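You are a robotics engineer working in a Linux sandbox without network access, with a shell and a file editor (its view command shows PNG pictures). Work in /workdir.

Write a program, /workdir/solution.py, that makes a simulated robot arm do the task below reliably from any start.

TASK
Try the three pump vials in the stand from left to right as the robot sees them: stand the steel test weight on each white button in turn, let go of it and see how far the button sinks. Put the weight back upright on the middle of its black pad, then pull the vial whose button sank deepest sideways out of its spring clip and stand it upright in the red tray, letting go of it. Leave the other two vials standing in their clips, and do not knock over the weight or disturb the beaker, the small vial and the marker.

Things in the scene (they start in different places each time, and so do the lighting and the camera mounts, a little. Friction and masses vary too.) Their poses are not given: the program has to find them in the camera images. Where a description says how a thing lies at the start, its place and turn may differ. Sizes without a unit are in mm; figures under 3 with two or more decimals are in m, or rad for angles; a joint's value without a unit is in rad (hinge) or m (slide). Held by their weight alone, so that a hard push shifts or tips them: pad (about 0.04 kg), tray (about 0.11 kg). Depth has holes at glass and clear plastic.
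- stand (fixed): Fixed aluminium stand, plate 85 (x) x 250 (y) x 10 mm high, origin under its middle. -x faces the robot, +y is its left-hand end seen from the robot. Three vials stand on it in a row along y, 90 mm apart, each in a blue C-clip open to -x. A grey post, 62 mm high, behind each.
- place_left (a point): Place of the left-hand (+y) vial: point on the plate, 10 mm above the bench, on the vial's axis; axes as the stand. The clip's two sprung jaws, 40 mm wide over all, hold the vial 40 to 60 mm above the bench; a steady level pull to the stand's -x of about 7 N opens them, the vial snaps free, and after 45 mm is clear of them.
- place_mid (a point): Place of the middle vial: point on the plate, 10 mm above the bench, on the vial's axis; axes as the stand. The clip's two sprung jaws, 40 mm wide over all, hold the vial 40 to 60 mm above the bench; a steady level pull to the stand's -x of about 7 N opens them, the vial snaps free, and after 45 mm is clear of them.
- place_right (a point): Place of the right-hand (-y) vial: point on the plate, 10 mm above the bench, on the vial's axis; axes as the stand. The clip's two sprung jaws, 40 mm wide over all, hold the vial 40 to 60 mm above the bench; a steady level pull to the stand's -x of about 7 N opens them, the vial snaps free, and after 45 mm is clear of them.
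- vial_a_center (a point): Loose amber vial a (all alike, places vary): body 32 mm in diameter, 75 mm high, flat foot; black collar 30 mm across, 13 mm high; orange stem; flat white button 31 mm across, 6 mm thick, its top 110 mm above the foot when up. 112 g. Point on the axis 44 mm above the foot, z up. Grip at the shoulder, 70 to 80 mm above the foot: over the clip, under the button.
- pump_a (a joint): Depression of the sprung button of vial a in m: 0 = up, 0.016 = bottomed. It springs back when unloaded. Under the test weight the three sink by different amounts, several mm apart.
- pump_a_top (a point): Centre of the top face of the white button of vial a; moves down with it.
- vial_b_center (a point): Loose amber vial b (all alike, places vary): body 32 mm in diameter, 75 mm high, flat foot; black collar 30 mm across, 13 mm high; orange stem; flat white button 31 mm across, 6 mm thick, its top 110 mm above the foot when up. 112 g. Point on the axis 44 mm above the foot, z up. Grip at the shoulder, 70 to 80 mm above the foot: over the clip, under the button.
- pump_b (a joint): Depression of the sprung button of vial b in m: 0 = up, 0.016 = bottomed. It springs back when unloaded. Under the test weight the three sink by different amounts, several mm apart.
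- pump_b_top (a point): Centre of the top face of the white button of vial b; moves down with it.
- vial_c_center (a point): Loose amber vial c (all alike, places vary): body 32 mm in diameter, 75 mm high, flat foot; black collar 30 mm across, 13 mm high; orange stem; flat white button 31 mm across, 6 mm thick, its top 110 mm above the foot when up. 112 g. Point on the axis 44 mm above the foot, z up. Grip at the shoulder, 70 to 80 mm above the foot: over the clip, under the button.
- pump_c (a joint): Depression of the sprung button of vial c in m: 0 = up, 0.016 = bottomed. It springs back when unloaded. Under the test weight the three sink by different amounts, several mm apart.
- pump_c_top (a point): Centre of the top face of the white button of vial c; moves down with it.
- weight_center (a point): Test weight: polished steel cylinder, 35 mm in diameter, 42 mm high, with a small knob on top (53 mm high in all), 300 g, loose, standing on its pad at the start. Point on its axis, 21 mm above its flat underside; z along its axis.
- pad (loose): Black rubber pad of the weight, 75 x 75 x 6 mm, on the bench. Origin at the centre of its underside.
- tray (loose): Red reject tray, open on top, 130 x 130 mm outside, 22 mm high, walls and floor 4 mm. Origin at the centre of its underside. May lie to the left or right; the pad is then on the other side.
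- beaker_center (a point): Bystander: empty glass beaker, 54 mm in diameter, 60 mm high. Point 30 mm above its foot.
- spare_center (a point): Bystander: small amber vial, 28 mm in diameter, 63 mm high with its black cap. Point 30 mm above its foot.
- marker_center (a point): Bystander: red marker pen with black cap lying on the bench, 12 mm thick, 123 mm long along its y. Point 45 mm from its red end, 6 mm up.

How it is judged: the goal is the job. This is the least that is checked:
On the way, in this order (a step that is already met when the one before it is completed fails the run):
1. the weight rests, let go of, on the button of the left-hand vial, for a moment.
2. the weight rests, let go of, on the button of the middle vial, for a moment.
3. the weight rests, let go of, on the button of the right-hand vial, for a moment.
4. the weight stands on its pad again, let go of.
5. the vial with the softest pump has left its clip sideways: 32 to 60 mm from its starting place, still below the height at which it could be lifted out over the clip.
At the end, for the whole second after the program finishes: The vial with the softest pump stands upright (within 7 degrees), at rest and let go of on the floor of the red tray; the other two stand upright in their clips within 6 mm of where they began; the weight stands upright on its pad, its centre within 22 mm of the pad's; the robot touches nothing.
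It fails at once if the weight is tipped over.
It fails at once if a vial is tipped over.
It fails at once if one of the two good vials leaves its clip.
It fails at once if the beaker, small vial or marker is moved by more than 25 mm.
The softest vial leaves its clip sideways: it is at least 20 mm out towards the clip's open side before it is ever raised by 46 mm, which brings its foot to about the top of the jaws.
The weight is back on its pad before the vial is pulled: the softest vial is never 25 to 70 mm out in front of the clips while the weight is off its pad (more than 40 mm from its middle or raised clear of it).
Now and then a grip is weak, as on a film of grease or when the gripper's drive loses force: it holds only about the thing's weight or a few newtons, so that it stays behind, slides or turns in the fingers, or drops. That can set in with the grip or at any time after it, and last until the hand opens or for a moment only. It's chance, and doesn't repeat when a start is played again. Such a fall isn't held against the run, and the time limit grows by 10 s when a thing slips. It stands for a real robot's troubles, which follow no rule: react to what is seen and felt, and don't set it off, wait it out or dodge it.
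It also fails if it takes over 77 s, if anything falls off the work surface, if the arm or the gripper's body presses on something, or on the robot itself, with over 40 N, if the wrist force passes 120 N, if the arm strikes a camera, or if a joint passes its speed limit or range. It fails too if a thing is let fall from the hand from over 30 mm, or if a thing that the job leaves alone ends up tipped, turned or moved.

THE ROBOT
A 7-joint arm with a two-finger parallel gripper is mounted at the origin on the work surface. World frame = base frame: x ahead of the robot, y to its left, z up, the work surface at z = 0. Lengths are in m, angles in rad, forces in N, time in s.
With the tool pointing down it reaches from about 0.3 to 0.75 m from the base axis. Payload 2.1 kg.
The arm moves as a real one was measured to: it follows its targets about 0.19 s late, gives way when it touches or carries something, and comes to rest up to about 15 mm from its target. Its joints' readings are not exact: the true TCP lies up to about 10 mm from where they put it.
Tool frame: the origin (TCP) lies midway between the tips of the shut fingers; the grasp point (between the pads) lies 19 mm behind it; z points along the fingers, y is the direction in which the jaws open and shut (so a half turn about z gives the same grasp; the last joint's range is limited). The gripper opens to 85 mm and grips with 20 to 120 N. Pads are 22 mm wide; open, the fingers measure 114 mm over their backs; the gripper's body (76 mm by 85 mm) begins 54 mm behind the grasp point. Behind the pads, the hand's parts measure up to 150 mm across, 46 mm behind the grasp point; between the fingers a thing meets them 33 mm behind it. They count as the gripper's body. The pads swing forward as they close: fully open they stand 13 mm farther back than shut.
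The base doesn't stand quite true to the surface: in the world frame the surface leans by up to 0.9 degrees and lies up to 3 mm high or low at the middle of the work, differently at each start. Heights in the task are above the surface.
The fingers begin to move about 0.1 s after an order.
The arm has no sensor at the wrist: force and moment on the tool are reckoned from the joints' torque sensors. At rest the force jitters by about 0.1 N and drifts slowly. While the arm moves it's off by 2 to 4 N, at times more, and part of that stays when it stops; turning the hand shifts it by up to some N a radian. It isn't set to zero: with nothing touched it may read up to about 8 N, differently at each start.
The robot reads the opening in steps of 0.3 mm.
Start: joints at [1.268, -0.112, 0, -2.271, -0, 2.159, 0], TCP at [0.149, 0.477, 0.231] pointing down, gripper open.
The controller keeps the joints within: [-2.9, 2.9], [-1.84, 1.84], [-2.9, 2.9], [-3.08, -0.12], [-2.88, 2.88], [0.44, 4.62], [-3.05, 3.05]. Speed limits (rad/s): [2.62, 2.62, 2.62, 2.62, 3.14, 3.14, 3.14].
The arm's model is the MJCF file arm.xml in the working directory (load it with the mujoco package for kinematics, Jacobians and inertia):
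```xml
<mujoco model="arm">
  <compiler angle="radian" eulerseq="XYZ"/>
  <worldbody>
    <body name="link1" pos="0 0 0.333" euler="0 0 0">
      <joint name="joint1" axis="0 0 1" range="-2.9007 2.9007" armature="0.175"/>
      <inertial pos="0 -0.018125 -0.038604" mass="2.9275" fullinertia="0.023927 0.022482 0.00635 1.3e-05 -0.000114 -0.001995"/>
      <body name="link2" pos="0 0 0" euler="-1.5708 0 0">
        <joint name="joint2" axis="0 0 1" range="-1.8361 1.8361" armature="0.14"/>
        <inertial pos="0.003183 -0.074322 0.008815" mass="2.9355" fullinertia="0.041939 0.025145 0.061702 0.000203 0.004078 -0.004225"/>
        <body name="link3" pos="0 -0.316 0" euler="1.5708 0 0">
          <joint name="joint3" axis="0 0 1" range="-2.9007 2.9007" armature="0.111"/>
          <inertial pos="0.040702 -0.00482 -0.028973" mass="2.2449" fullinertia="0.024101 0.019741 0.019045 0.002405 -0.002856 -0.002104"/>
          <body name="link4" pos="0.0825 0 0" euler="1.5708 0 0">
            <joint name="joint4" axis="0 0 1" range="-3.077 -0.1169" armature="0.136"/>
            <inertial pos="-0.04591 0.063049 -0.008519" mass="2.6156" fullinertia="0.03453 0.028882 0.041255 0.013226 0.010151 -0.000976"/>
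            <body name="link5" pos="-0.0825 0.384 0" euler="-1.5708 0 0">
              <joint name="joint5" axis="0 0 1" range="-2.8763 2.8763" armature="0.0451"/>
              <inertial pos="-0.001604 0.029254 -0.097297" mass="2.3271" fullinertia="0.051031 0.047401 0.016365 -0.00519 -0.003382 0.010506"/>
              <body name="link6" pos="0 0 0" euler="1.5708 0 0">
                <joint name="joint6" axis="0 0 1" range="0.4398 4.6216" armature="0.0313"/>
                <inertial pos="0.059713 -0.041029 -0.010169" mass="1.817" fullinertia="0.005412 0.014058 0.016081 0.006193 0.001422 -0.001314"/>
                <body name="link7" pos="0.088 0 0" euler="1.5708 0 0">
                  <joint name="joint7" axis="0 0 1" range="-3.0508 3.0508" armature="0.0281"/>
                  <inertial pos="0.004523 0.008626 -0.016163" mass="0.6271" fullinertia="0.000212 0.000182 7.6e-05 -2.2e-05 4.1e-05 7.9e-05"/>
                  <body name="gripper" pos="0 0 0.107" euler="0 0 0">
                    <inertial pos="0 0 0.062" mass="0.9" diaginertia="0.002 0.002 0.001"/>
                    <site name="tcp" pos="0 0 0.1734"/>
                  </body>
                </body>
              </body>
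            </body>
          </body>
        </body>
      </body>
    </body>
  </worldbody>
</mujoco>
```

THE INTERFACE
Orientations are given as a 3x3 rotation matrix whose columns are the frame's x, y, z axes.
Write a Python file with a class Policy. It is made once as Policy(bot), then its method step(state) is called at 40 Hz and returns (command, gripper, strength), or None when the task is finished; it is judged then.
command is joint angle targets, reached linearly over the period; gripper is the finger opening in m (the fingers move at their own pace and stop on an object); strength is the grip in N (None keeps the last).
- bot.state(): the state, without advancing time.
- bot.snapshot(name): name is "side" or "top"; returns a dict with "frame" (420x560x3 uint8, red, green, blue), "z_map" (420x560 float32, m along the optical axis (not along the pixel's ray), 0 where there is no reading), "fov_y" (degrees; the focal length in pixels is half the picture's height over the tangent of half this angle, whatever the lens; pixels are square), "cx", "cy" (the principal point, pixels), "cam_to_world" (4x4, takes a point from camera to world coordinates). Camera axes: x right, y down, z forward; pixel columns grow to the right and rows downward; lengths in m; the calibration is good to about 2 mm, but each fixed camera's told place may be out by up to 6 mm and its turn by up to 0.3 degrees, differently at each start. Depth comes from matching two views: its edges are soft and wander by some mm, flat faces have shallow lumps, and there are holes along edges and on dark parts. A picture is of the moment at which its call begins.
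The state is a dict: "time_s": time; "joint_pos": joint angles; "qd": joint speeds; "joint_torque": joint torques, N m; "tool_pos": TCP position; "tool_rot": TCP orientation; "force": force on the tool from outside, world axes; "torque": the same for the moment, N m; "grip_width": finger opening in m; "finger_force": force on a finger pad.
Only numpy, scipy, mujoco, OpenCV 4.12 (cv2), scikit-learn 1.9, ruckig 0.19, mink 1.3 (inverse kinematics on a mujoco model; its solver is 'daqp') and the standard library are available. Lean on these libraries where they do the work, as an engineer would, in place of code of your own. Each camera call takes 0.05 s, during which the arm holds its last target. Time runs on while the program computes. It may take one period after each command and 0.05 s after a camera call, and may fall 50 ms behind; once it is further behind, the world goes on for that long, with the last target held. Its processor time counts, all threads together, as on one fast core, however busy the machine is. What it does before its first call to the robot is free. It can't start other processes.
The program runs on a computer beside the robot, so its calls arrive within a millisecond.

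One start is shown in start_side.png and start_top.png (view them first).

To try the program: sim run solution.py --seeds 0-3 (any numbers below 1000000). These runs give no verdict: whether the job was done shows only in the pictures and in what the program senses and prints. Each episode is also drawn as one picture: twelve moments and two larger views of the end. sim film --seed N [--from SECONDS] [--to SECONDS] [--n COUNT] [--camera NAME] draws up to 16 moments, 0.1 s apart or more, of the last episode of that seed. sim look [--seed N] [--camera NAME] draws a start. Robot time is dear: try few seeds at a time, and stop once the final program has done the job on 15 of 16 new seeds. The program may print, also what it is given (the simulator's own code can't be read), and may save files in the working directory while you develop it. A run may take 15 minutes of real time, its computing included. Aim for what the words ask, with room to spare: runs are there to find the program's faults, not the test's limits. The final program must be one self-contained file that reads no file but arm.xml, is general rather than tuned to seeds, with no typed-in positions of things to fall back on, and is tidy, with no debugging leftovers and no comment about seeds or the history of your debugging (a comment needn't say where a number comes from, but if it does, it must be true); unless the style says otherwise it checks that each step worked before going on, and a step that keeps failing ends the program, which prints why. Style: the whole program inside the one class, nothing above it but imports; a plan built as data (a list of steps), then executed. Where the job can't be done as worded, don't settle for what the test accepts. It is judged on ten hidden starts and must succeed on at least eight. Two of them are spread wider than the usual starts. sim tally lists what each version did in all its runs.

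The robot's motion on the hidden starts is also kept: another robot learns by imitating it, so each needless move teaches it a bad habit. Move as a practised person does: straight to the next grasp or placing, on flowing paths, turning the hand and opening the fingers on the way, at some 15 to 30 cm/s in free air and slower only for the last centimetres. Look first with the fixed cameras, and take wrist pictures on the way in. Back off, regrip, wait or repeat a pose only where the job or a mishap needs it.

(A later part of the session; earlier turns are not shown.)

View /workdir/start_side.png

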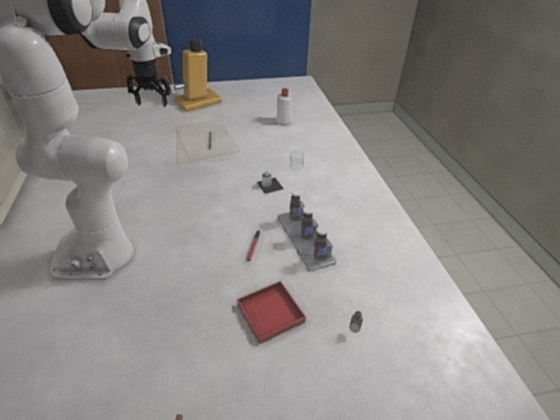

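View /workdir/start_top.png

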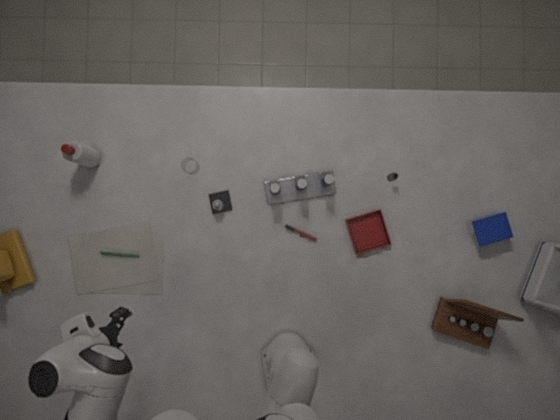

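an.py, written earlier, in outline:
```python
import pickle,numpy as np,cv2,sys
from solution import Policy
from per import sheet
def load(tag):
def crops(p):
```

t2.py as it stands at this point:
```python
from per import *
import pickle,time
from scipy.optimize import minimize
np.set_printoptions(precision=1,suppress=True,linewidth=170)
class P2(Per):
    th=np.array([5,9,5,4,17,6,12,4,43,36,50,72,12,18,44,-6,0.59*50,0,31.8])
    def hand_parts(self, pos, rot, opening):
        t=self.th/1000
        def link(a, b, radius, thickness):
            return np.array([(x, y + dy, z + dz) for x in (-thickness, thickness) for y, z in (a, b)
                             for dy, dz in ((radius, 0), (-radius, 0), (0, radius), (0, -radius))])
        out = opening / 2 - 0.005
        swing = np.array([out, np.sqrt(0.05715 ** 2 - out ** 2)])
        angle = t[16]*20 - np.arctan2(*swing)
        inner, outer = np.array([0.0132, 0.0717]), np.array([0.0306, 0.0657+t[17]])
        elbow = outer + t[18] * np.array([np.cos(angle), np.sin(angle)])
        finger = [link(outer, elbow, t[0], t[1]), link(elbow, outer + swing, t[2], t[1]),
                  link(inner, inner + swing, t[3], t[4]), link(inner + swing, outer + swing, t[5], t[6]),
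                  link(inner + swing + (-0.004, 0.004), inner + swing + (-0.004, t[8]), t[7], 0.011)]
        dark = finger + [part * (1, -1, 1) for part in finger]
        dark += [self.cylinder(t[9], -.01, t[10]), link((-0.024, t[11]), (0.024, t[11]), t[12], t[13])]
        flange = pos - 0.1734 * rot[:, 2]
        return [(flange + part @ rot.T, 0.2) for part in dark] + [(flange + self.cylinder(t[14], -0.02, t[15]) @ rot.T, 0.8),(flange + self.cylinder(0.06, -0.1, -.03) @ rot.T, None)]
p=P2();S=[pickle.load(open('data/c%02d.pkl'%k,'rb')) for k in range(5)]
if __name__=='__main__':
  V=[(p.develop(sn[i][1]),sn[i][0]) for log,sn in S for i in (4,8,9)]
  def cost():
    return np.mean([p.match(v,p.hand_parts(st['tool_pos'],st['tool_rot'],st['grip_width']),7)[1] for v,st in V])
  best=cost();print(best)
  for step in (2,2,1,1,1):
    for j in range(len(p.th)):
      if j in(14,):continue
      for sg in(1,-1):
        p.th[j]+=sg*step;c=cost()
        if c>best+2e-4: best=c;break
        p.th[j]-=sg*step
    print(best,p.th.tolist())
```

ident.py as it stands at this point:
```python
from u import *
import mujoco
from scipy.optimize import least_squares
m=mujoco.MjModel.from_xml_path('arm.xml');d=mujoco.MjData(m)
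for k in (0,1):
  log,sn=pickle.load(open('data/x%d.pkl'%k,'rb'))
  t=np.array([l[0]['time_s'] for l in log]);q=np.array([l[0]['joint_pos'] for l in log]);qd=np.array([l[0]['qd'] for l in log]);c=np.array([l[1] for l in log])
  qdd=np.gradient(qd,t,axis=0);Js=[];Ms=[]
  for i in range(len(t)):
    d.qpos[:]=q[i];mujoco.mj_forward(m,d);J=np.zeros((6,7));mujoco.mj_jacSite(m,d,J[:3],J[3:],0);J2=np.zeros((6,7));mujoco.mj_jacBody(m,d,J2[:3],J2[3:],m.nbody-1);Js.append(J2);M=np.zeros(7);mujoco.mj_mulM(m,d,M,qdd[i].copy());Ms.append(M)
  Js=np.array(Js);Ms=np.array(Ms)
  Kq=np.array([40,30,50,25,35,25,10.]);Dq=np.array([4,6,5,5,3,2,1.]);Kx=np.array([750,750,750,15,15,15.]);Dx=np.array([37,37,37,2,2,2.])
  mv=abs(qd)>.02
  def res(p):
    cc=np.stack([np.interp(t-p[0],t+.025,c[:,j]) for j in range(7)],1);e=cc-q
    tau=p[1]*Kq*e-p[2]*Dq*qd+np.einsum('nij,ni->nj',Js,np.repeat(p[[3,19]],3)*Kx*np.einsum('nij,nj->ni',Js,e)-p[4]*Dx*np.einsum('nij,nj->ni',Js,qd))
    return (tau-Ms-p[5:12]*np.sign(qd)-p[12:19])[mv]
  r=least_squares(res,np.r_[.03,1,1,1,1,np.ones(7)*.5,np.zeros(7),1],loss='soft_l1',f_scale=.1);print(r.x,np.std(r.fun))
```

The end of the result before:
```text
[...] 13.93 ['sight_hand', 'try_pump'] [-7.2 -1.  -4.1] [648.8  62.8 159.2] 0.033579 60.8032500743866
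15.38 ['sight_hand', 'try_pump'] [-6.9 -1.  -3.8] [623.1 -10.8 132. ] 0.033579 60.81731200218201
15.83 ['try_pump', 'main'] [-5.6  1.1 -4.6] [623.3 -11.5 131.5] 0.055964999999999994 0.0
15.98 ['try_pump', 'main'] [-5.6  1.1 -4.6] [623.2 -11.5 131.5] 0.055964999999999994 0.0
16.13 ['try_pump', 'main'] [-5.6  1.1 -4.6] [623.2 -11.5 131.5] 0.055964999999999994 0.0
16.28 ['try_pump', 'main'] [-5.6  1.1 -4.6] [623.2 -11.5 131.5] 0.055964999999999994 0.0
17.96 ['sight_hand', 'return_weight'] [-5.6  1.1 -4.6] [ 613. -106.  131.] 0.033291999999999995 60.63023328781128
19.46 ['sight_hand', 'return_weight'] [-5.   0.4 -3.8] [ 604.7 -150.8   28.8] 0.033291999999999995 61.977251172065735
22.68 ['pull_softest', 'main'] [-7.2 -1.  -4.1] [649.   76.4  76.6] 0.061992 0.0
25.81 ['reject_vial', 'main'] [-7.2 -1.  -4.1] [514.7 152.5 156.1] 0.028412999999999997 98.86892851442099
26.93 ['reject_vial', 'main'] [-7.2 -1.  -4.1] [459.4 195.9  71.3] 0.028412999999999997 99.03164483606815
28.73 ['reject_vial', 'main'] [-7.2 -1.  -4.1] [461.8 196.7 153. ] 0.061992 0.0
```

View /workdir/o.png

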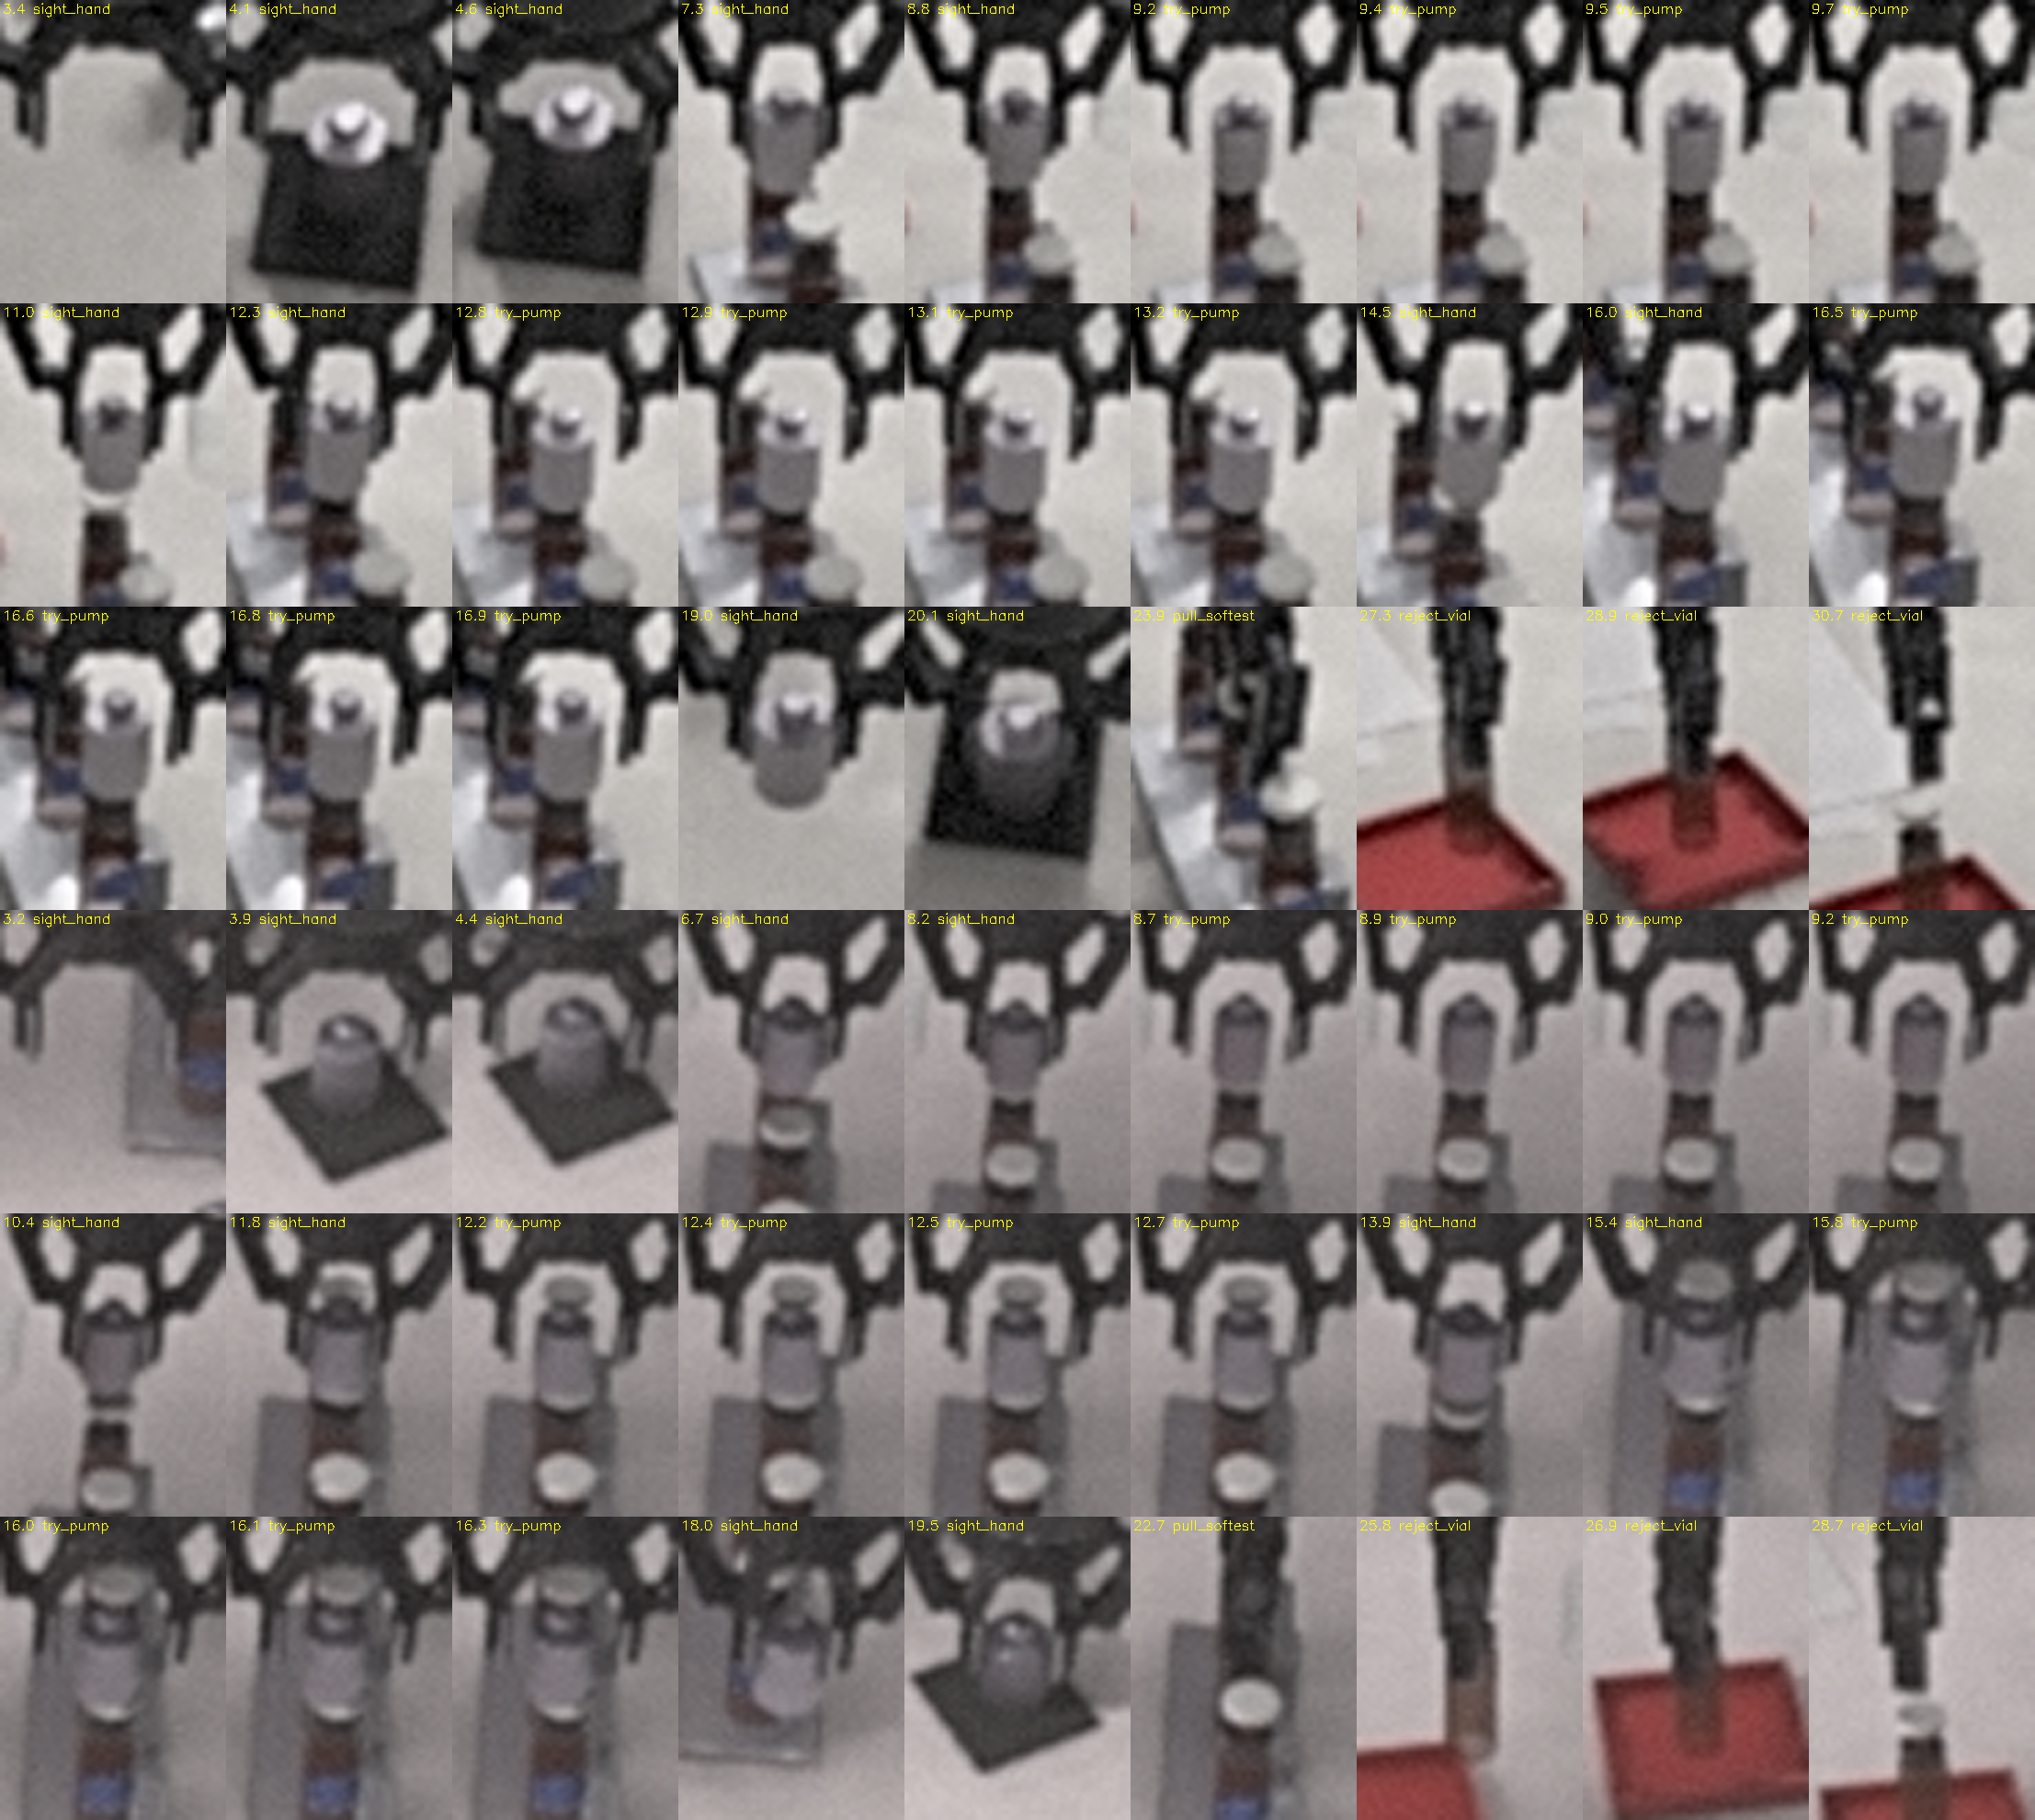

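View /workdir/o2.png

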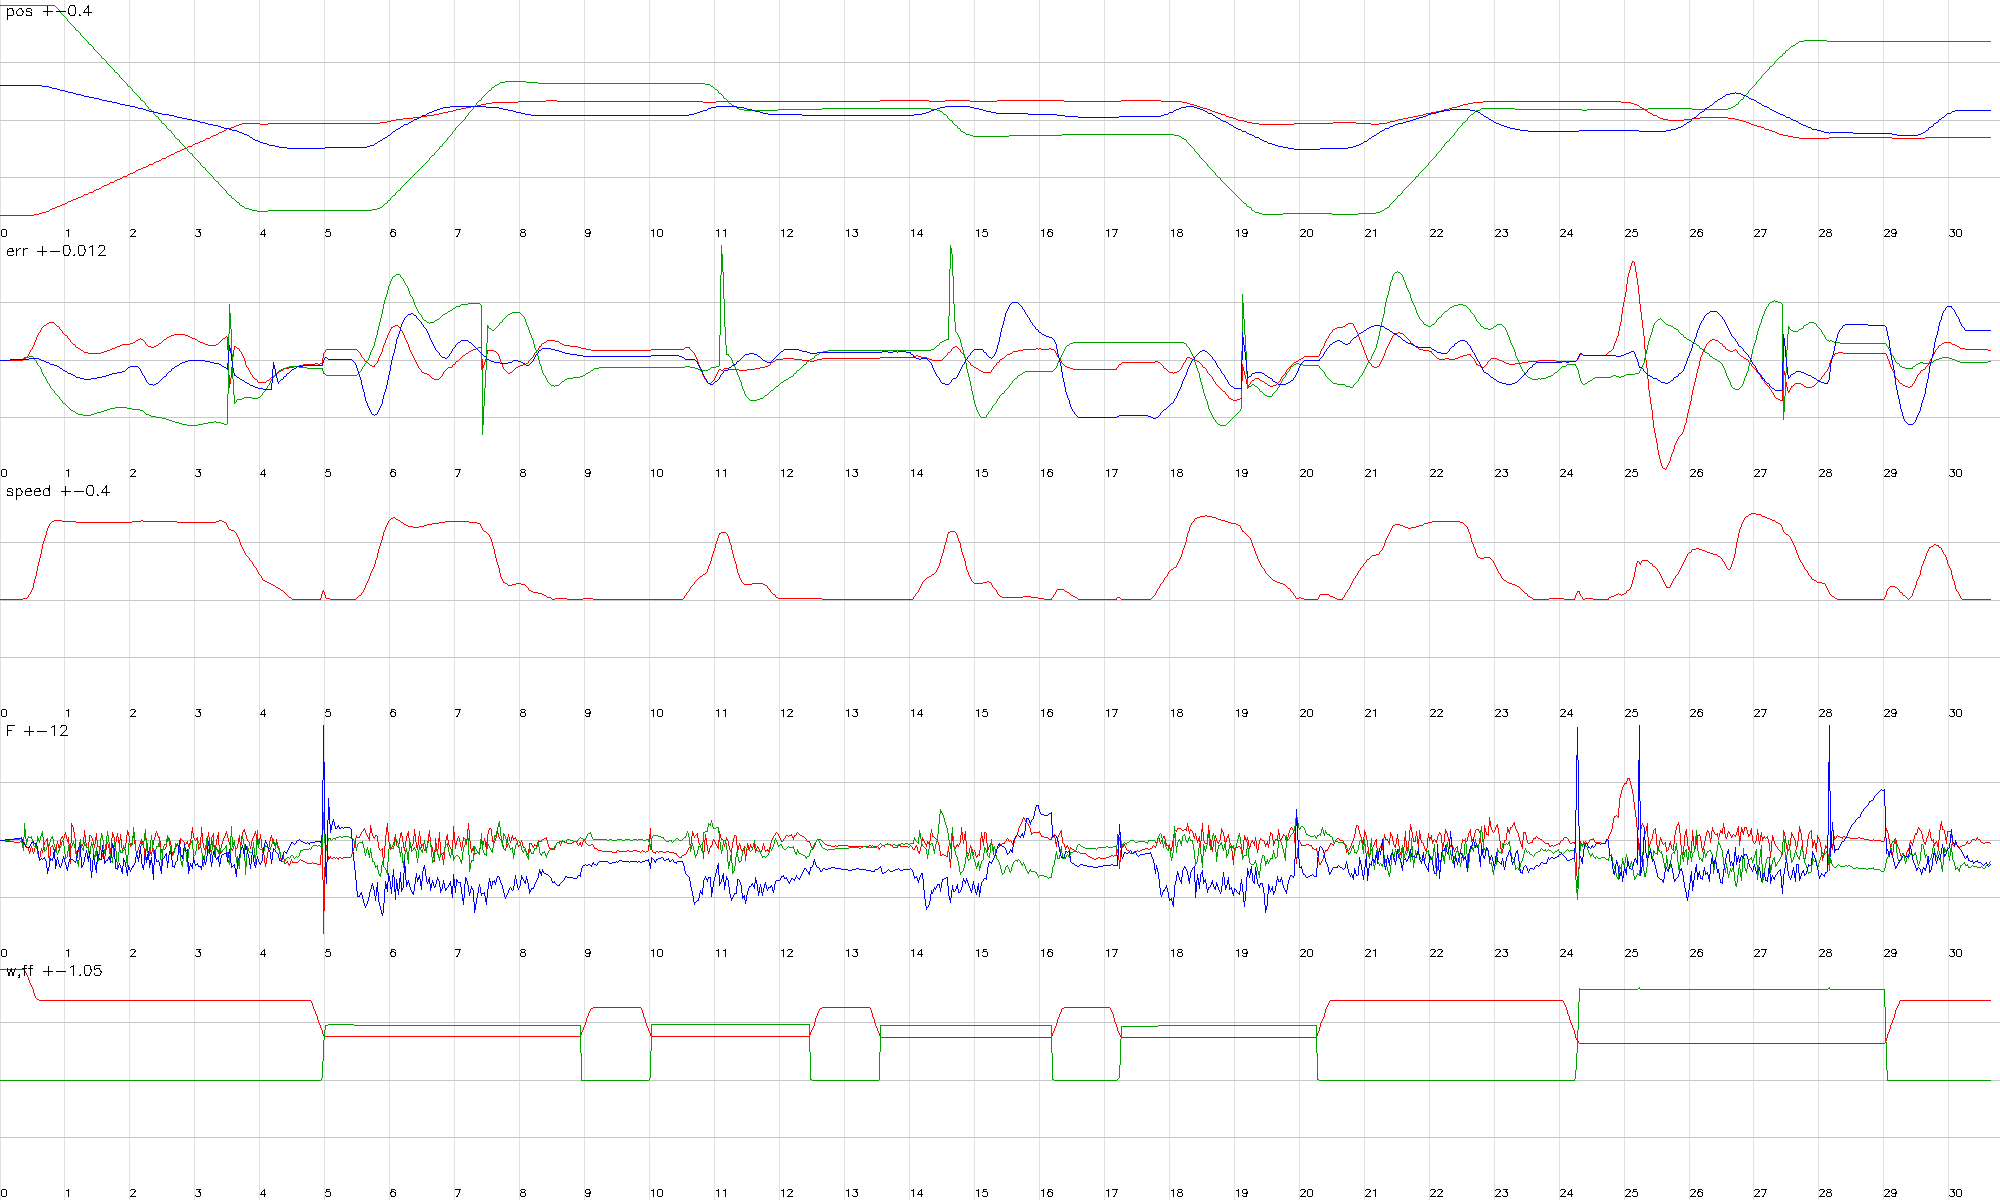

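```bash
cd /workdir; cat > t6.py <<'E'
from an import *
from scipy import ndimage
for tag in sys.argv[1:]:
    p=load(tag);v0=p.develop([s['shot'] for s in p.sn[2:4]]);S=[s for s in p.sn if s['who'][0]=='try_pump']
    z=np.arange(.070,.1201,.002);print(z*1e3)
    def prof(v,foot,z):
        a=p.facing(foot)+np.pi+np.linspace(-.6,.6,7);P=foot+np.dstack(np.broadcast_arrays(.0155*np.cos(a),.0155*np.sin(a),z[:,None]));uv=p.project(v,P)
        return ndimage.map_coordinates(v.grey,[uv[...,1],uv[...,0]],order=3).mean(1)
    zz=np.arange(.082,.112,.0001)
    for i in range(3):
        for n,v in[('up',v0)]+[('w',p.develop([s['shot']])) for s in S[4*i:4*i+4]]:
            print(i,n,prof(v,p.vials[i],z).round().astype(int),'%.1f'%(104-1e3*zz[np.argmax(np.gradient(prof(v,p.vials[i],zz)))]))
E
python t6.py 8568 14217
cat > ident3.py <<'E'
from an import *
import mujoco
from scipy.optimize import least_squares
np.set_printoptions(precision=3)
m=mujoco.MjModel.from_xml_path('arm.xml');d=mujoco.MjData(m);S=[]
logs=[load(t).log[:-1] for t in sys.argv[1:]]
logs=[[(l[0],l[1][0]) for l in L] for L in logs]+[pickle.load(open('data/c%02d.pkl'%k,'rb'))[0] for k in range(5)]
for log in logs:
  t=np.array([l[0]['time_s'] for l in log]);q=np.array([l[0]['joint_pos'] for l in log]);qd=np.array([l[0]['qd'] for l in log]);c=np.array([l[1] for l in log])
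  F=np.array([l[0]['force'] for l in log]);ff=np.array([l[0]['finger_force'] for l in log])
  qdd=np.gradient(qd,t,axis=0);Js=[];Jt=[];Ms=[]
  for i in range(len(t)):
    d.qpos[:]=q[i];mujoco.mj_forward(m,d);J2=np.zeros((6,7));mujoco.mj_jacBody(m,d,J2[:3],J2[3:],m.nbody-1);Js.append(J2);J=np.zeros((6,7));mujoco.mj_jacSite(m,d,J[:3],J[3:],0);Jt.append(J);M=np.zeros(7);mujoco.mj_mulM(m,d,M,qdd[i].copy());Ms.append(M)
  Js=np.array(Js);Jt=np.array(Jt);sp=np.linalg.norm(np.einsum('nij,nj->ni',Js[:,:3],qd),axis=1)
  ok=(np.convolve(np.r_[0,np.diff(t)]>.03,np.ones(9),'same')==0)&(ff<80)&((ff<1)|(sp>.08))
  Ms=np.array(Ms)+Jt[:,2]*2.94*(ff>1)[:,None]
  S.append((t,q,qd,c,Js,Jt,Ms,(abs(qd)>.02)&ok[:,None]))
Kq=np.array([40,30,50,25,35,25,10.]);Dq=np.array([4,6,5,5,3,2,1.])
for site in (0,1):
 def res(p):
  o=[]
  for t,q,qd,c,Js,Jt,Ms,mv in S:
    J=Jt if site else Js
    cc=np.stack([np.interp(t-p[0],np.r_[t[1:],t[-1]+.025],c[:,j]) for j in range(7)],1);e=cc-q
    tau=p[1]*Kq*e-p[2]*Dq*qd+np.einsum('nij,ni->nj',J,np.repeat(p[[3,19]],3)*np.einsum('nij,nj->ni',J,e)-np.repeat(p[[4,20]],3)*np.einsum('nij,nj->ni',J,qd))
    o.append(((tau-Ms-p[5:12]*np.sign(qd)-p[12:19])/(p[1]*.5+p[3]/800))[mv])
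  return np.r_[np.concatenate(o),.3*p[12:19],.3*(p[5:12]-.5)]
 r=least_squares(res,np.r_[.05,1,1,400,37,np.ones(7)*.5,np.zeros(7),15,2],loss='soft_l1',f_scale=.1);print(r.x,np.std(r.fun))
E
python ident3.py 8568 14217
```

```text
[ 70.  72.  74.  76.  78.  80.  82.  84.  86.  88.  90.  92.  94.  96.  98. 100. 102. 104. 106. 108. 110. 112. 114. 116. 118. 120.]
0 up [ 40  49  54  52  46  41  39  38  37  37  36  33  30  34  45  64  89 116 143 168 189 203 210 213 212 211] 0.2
0 w [ 42  44  44  42  39  37  34  30  26  24  25  33  49  71  89  97  99  98  97  97  98  97  96  97  99 102] 8.8
0 w [ 40  43  46  46  43  37  32  30  29  24  22  29  46  70  89  98  99  98  98  99  99  99  99 100 101 101] 8.8
0 w [ 41  43  44  44  41  37  34  33  30  23  20  29  48  72  89  96  98  98  98  97  97  98  98  99 100 101] 9.1
0 w [ 41  46  48  45  39  33  30  31  31  27  23  29  48  71  88  95  98  98  97  97  97  97  98  99 100 100] 9.2
1 up [ 44  53  56  53  49  45  42  41  41  41  39  36  34  35  42  57  80 106 134 162 187 203 210 212 212 212] -3.1
1 w [ 48  56  58  53  47  42  36  30  26  32  54  83 102 109 110 110 109 108 107 107 107 106 106 107 108 107] 13.2
1 w [ 48  57  60  55  49  42  35  26  24  35  57  83 101 110 112 111 109 107 106 106 106 107 107 106 106 106] 13.5
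1 w [ 48  58  61  55  48  41  35  29  27  36  58  84 101 107 108 109 109 108 108 108 108 108 107 106 106 105] 13.4
1 w [ 45  57  61  55  47  42  37  30  26  33  55  82 102 109 109 109 109 109 107 107 107 107 107 107 107 107] 13.2
2 up [ 39  48  54  55  54  53  52  51  50  50  51  47  39  36  43  64  92 119 145 173 196 209 213 213 211 210] 2.4
2 w [ 41  52  56  53  50  49  48  44  39  36  33  36  49  69  90 105 111 112 110 109 108 108 107 106 107 108] 7.9
2 w [ 43  53  58  57  53  49  48  47  42  36  32  35  46  65  87 103 111 112 111 110 110 110 109 108 107 107] 7.4
2 w [ 43  52  55  53  50  48  47  45  42  38  35  36  45  64  86 102 109 111 110 109 108 108 107 107 107 107] 7.3
2 w [ 44  53  56  54  51  49  48  46  42  37  33  35  45  64  85 102 110 112 112 111 109 108 108 109 109 109] 7.2
[ 70.  72.  74.  76.  78.  80.  82.  84.  86.  88.  90.  92.  94.  96.  98. 100. 102. 104. 106. 108. 110. 112. 114. 116. 118. 120.]
0 up [ 69  58  57  58  59  59  59  59  57  54  51  47  42  38  42  57  82 109 133 149 159 163 164 164 162 160] 1.2
0 w [ 66  61  61  61  59  58  57  56  54  50  44  40  40  47  60  78  96 108 112 108 102  98  99 100  99  98] 3.8
0 w [ 66  62  63  62  60  57  56  54  51  47  44  42  42  49  63  82  99 109 110 107 103 101 100  99  99  99] 4.5
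0 w [ 66  61  62  63  61  57  53  52  52  50  46  42  40  45  61  82 100 109 110 107 104 102  99  98  98  99] 4.7
0 w [ 65  59  60  61  60  58  55  54  53  50  44  39  39  46  61  81  99 108 109 106 105 103 101  99  98  98] 4.6
1 up [ 55  57  61  64  65  66  67  67  66  64  60  54  47  42  45  60  87 120 151 172 181 182 179 175 173 172] 0.6
1 w [ 55  59  62  63  63  63  61  60  58  54  47  43  52  76 104 126 136 134 127 119 114 111 110 111 112 112] 7.2
1 w [ 56  58  61  63  64  64  62  60  57  53  46  44  54  77 105 128 137 135 128 121 115 113 112 111 111 111] 6.9
1 w [ 56  58  61  63  63  63  61  60  58  53  46  44  53  75 105 129 137 134 127 120 115 112 111 112 113 113] 6.9
1 w [ 56  58  61  63  63  62  62  62  59  51  44  44  55  77 104 127 137 135 127 120 115 113 111 112 112 112] 6.8
2 up [ 63  65  68  71  72  73  72  71  71  69  65  58  51  45  47  59  87 126 162 185 196 199 198 196 195 195] 0.3
2 w [ 61  62  65  68  70  70  68  62  56  54  63  87 117 142 151 145 134 124 119 119 121 122 123 122 122 122] 10.9
2 w [ 62  64  66  69  70  69  67  62  57  55  65  90 120 142 149 144 133 125 121 121 121 121 121 121 120 120] 11.3
2 w [ 62  63  65  67  68  68  67  62  57  55  64  88 119 143 152 145 132 123 119 120 122 122 121 120 121 121] 11.0
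2 w [ 61  63  66  69  70  70  66  61  56  55  64  88 119 143 151 144 132 123 119 120 122 122 120 120 121 121] 11.0
[  0.065   1.179   1.389 419.636  40.245   1.002   1.118   0.368   0.743   0.5     0.822   0.372  -0.086  -0.083   0.059  -0.529   0.     -0.231   0.067  11.783   1.647] 0.28131287910916203
[  0.095   3.171   2.866 365.452  18.797   2.267   1.294   0.983   1.561   0.5     2.362   0.678  -0.08   -0.213   1.16   -0.881  -0.     -0.525   0.138  12.422   1.448] 0.36533790815510714
```

```bash
cd /workdir; cat > t7.py <<'E'
from an import *
ims=[]
for tag in sys.argv[1:]:
    p=load(tag)
    for s in p.sn[6:]:
        if s['who'][0]=='try_pump' or s['cam']!='side': continue
        v=p.develop([s['shot']]);st=s['st'];p.state=st;p.offset=s['offset'];p.look=lambda c:v
        if 'weight' in s['who'][1] or 'pump' in s['who'][1]: p.sight_hand()
        o=st['tool_pos']+p.offset;a=p.facing(o);f=np.array([np.cos(a),np.sin(a),0]);l=np.cross(f,p.UP)
        Q=(p.cloud(v)[v.depth>0]-o)@np.c_[l,f,p.UP]*1e3;Q=Q[(abs(Q[:,0])<9)&(abs(Q[:,1])<45)&(abs(Q[:,2])<80)]
        im=np.full((420,270,3),255,np.uint8);g=lambda y,z:(int(135+3*y),int(190-3*z))
        if st['finger_force']>80 or s['who'][0][:4] in('pull','reje'): cv2.rectangle(im,g(-16,-61),g(16,49),(0,0,255))
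        else: cv2.rectangle(im,g(-17.5,-10),g(17.5,32),(0,0,255));cv2.rectangle(im,g(-6,32),g(6,43),(0,0,255))
        for q in Q: cv2.circle(im,g(q[1],q[2]),1,(0,0,0),-1)
        cv2.putText(im,'%.1f'%st['time_s'],(2,14),0,.5,(255,0,0));ims.append(im)
sheet(ims,7)
E
python t7.py 8568 14217
```

View /workdir/o.png

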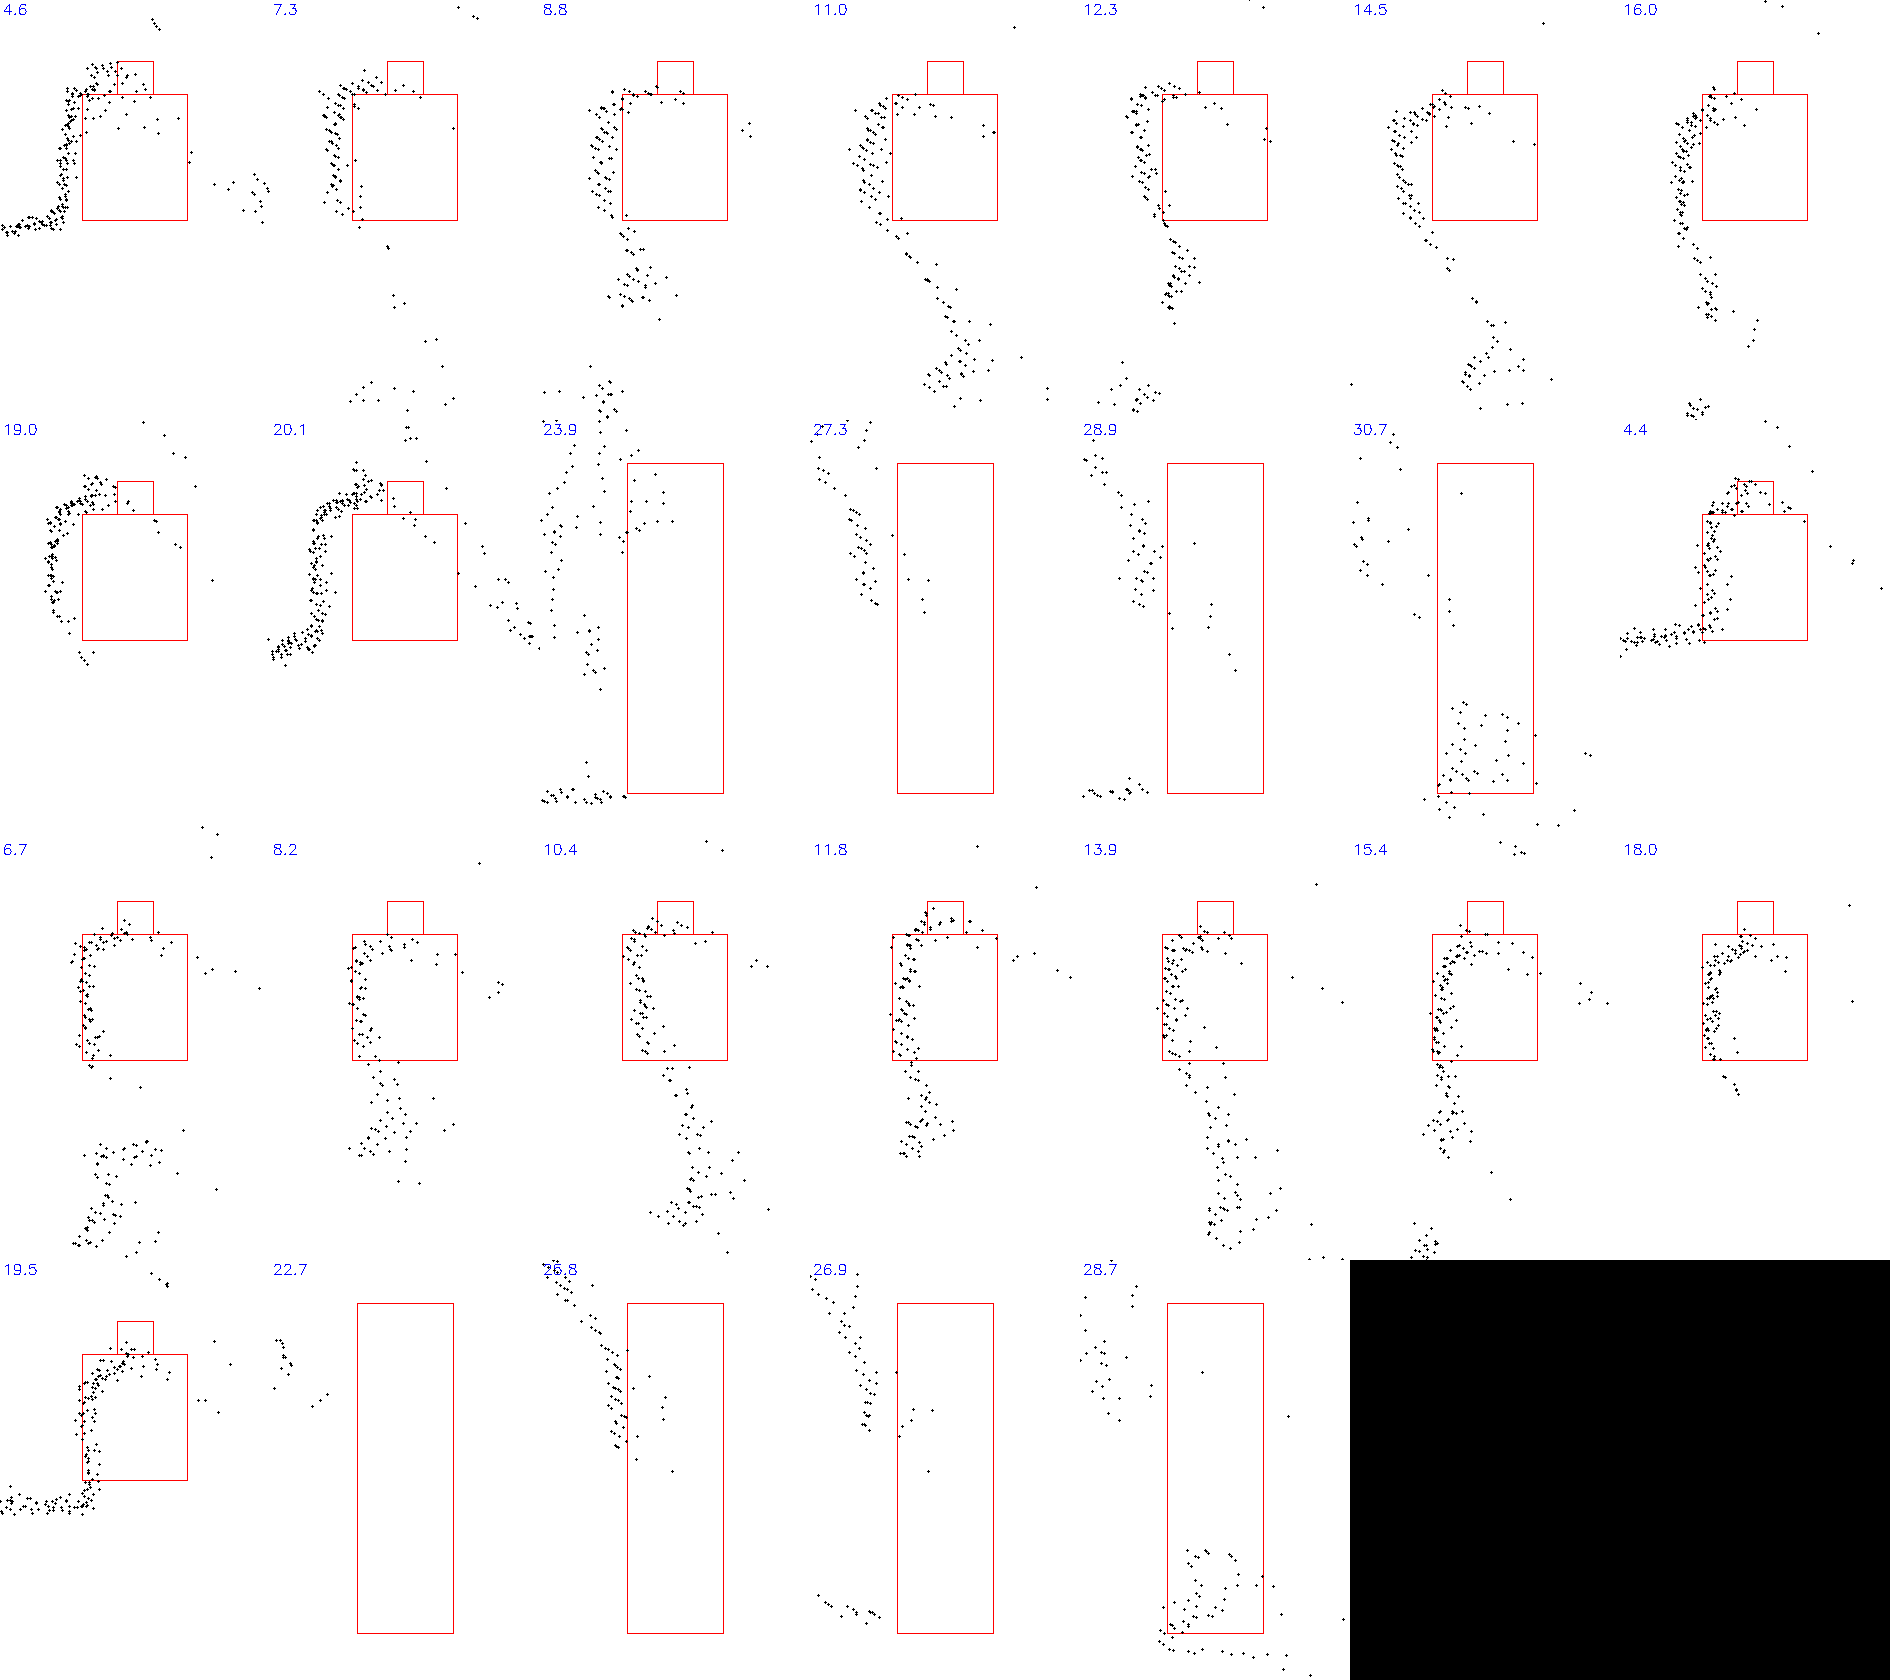

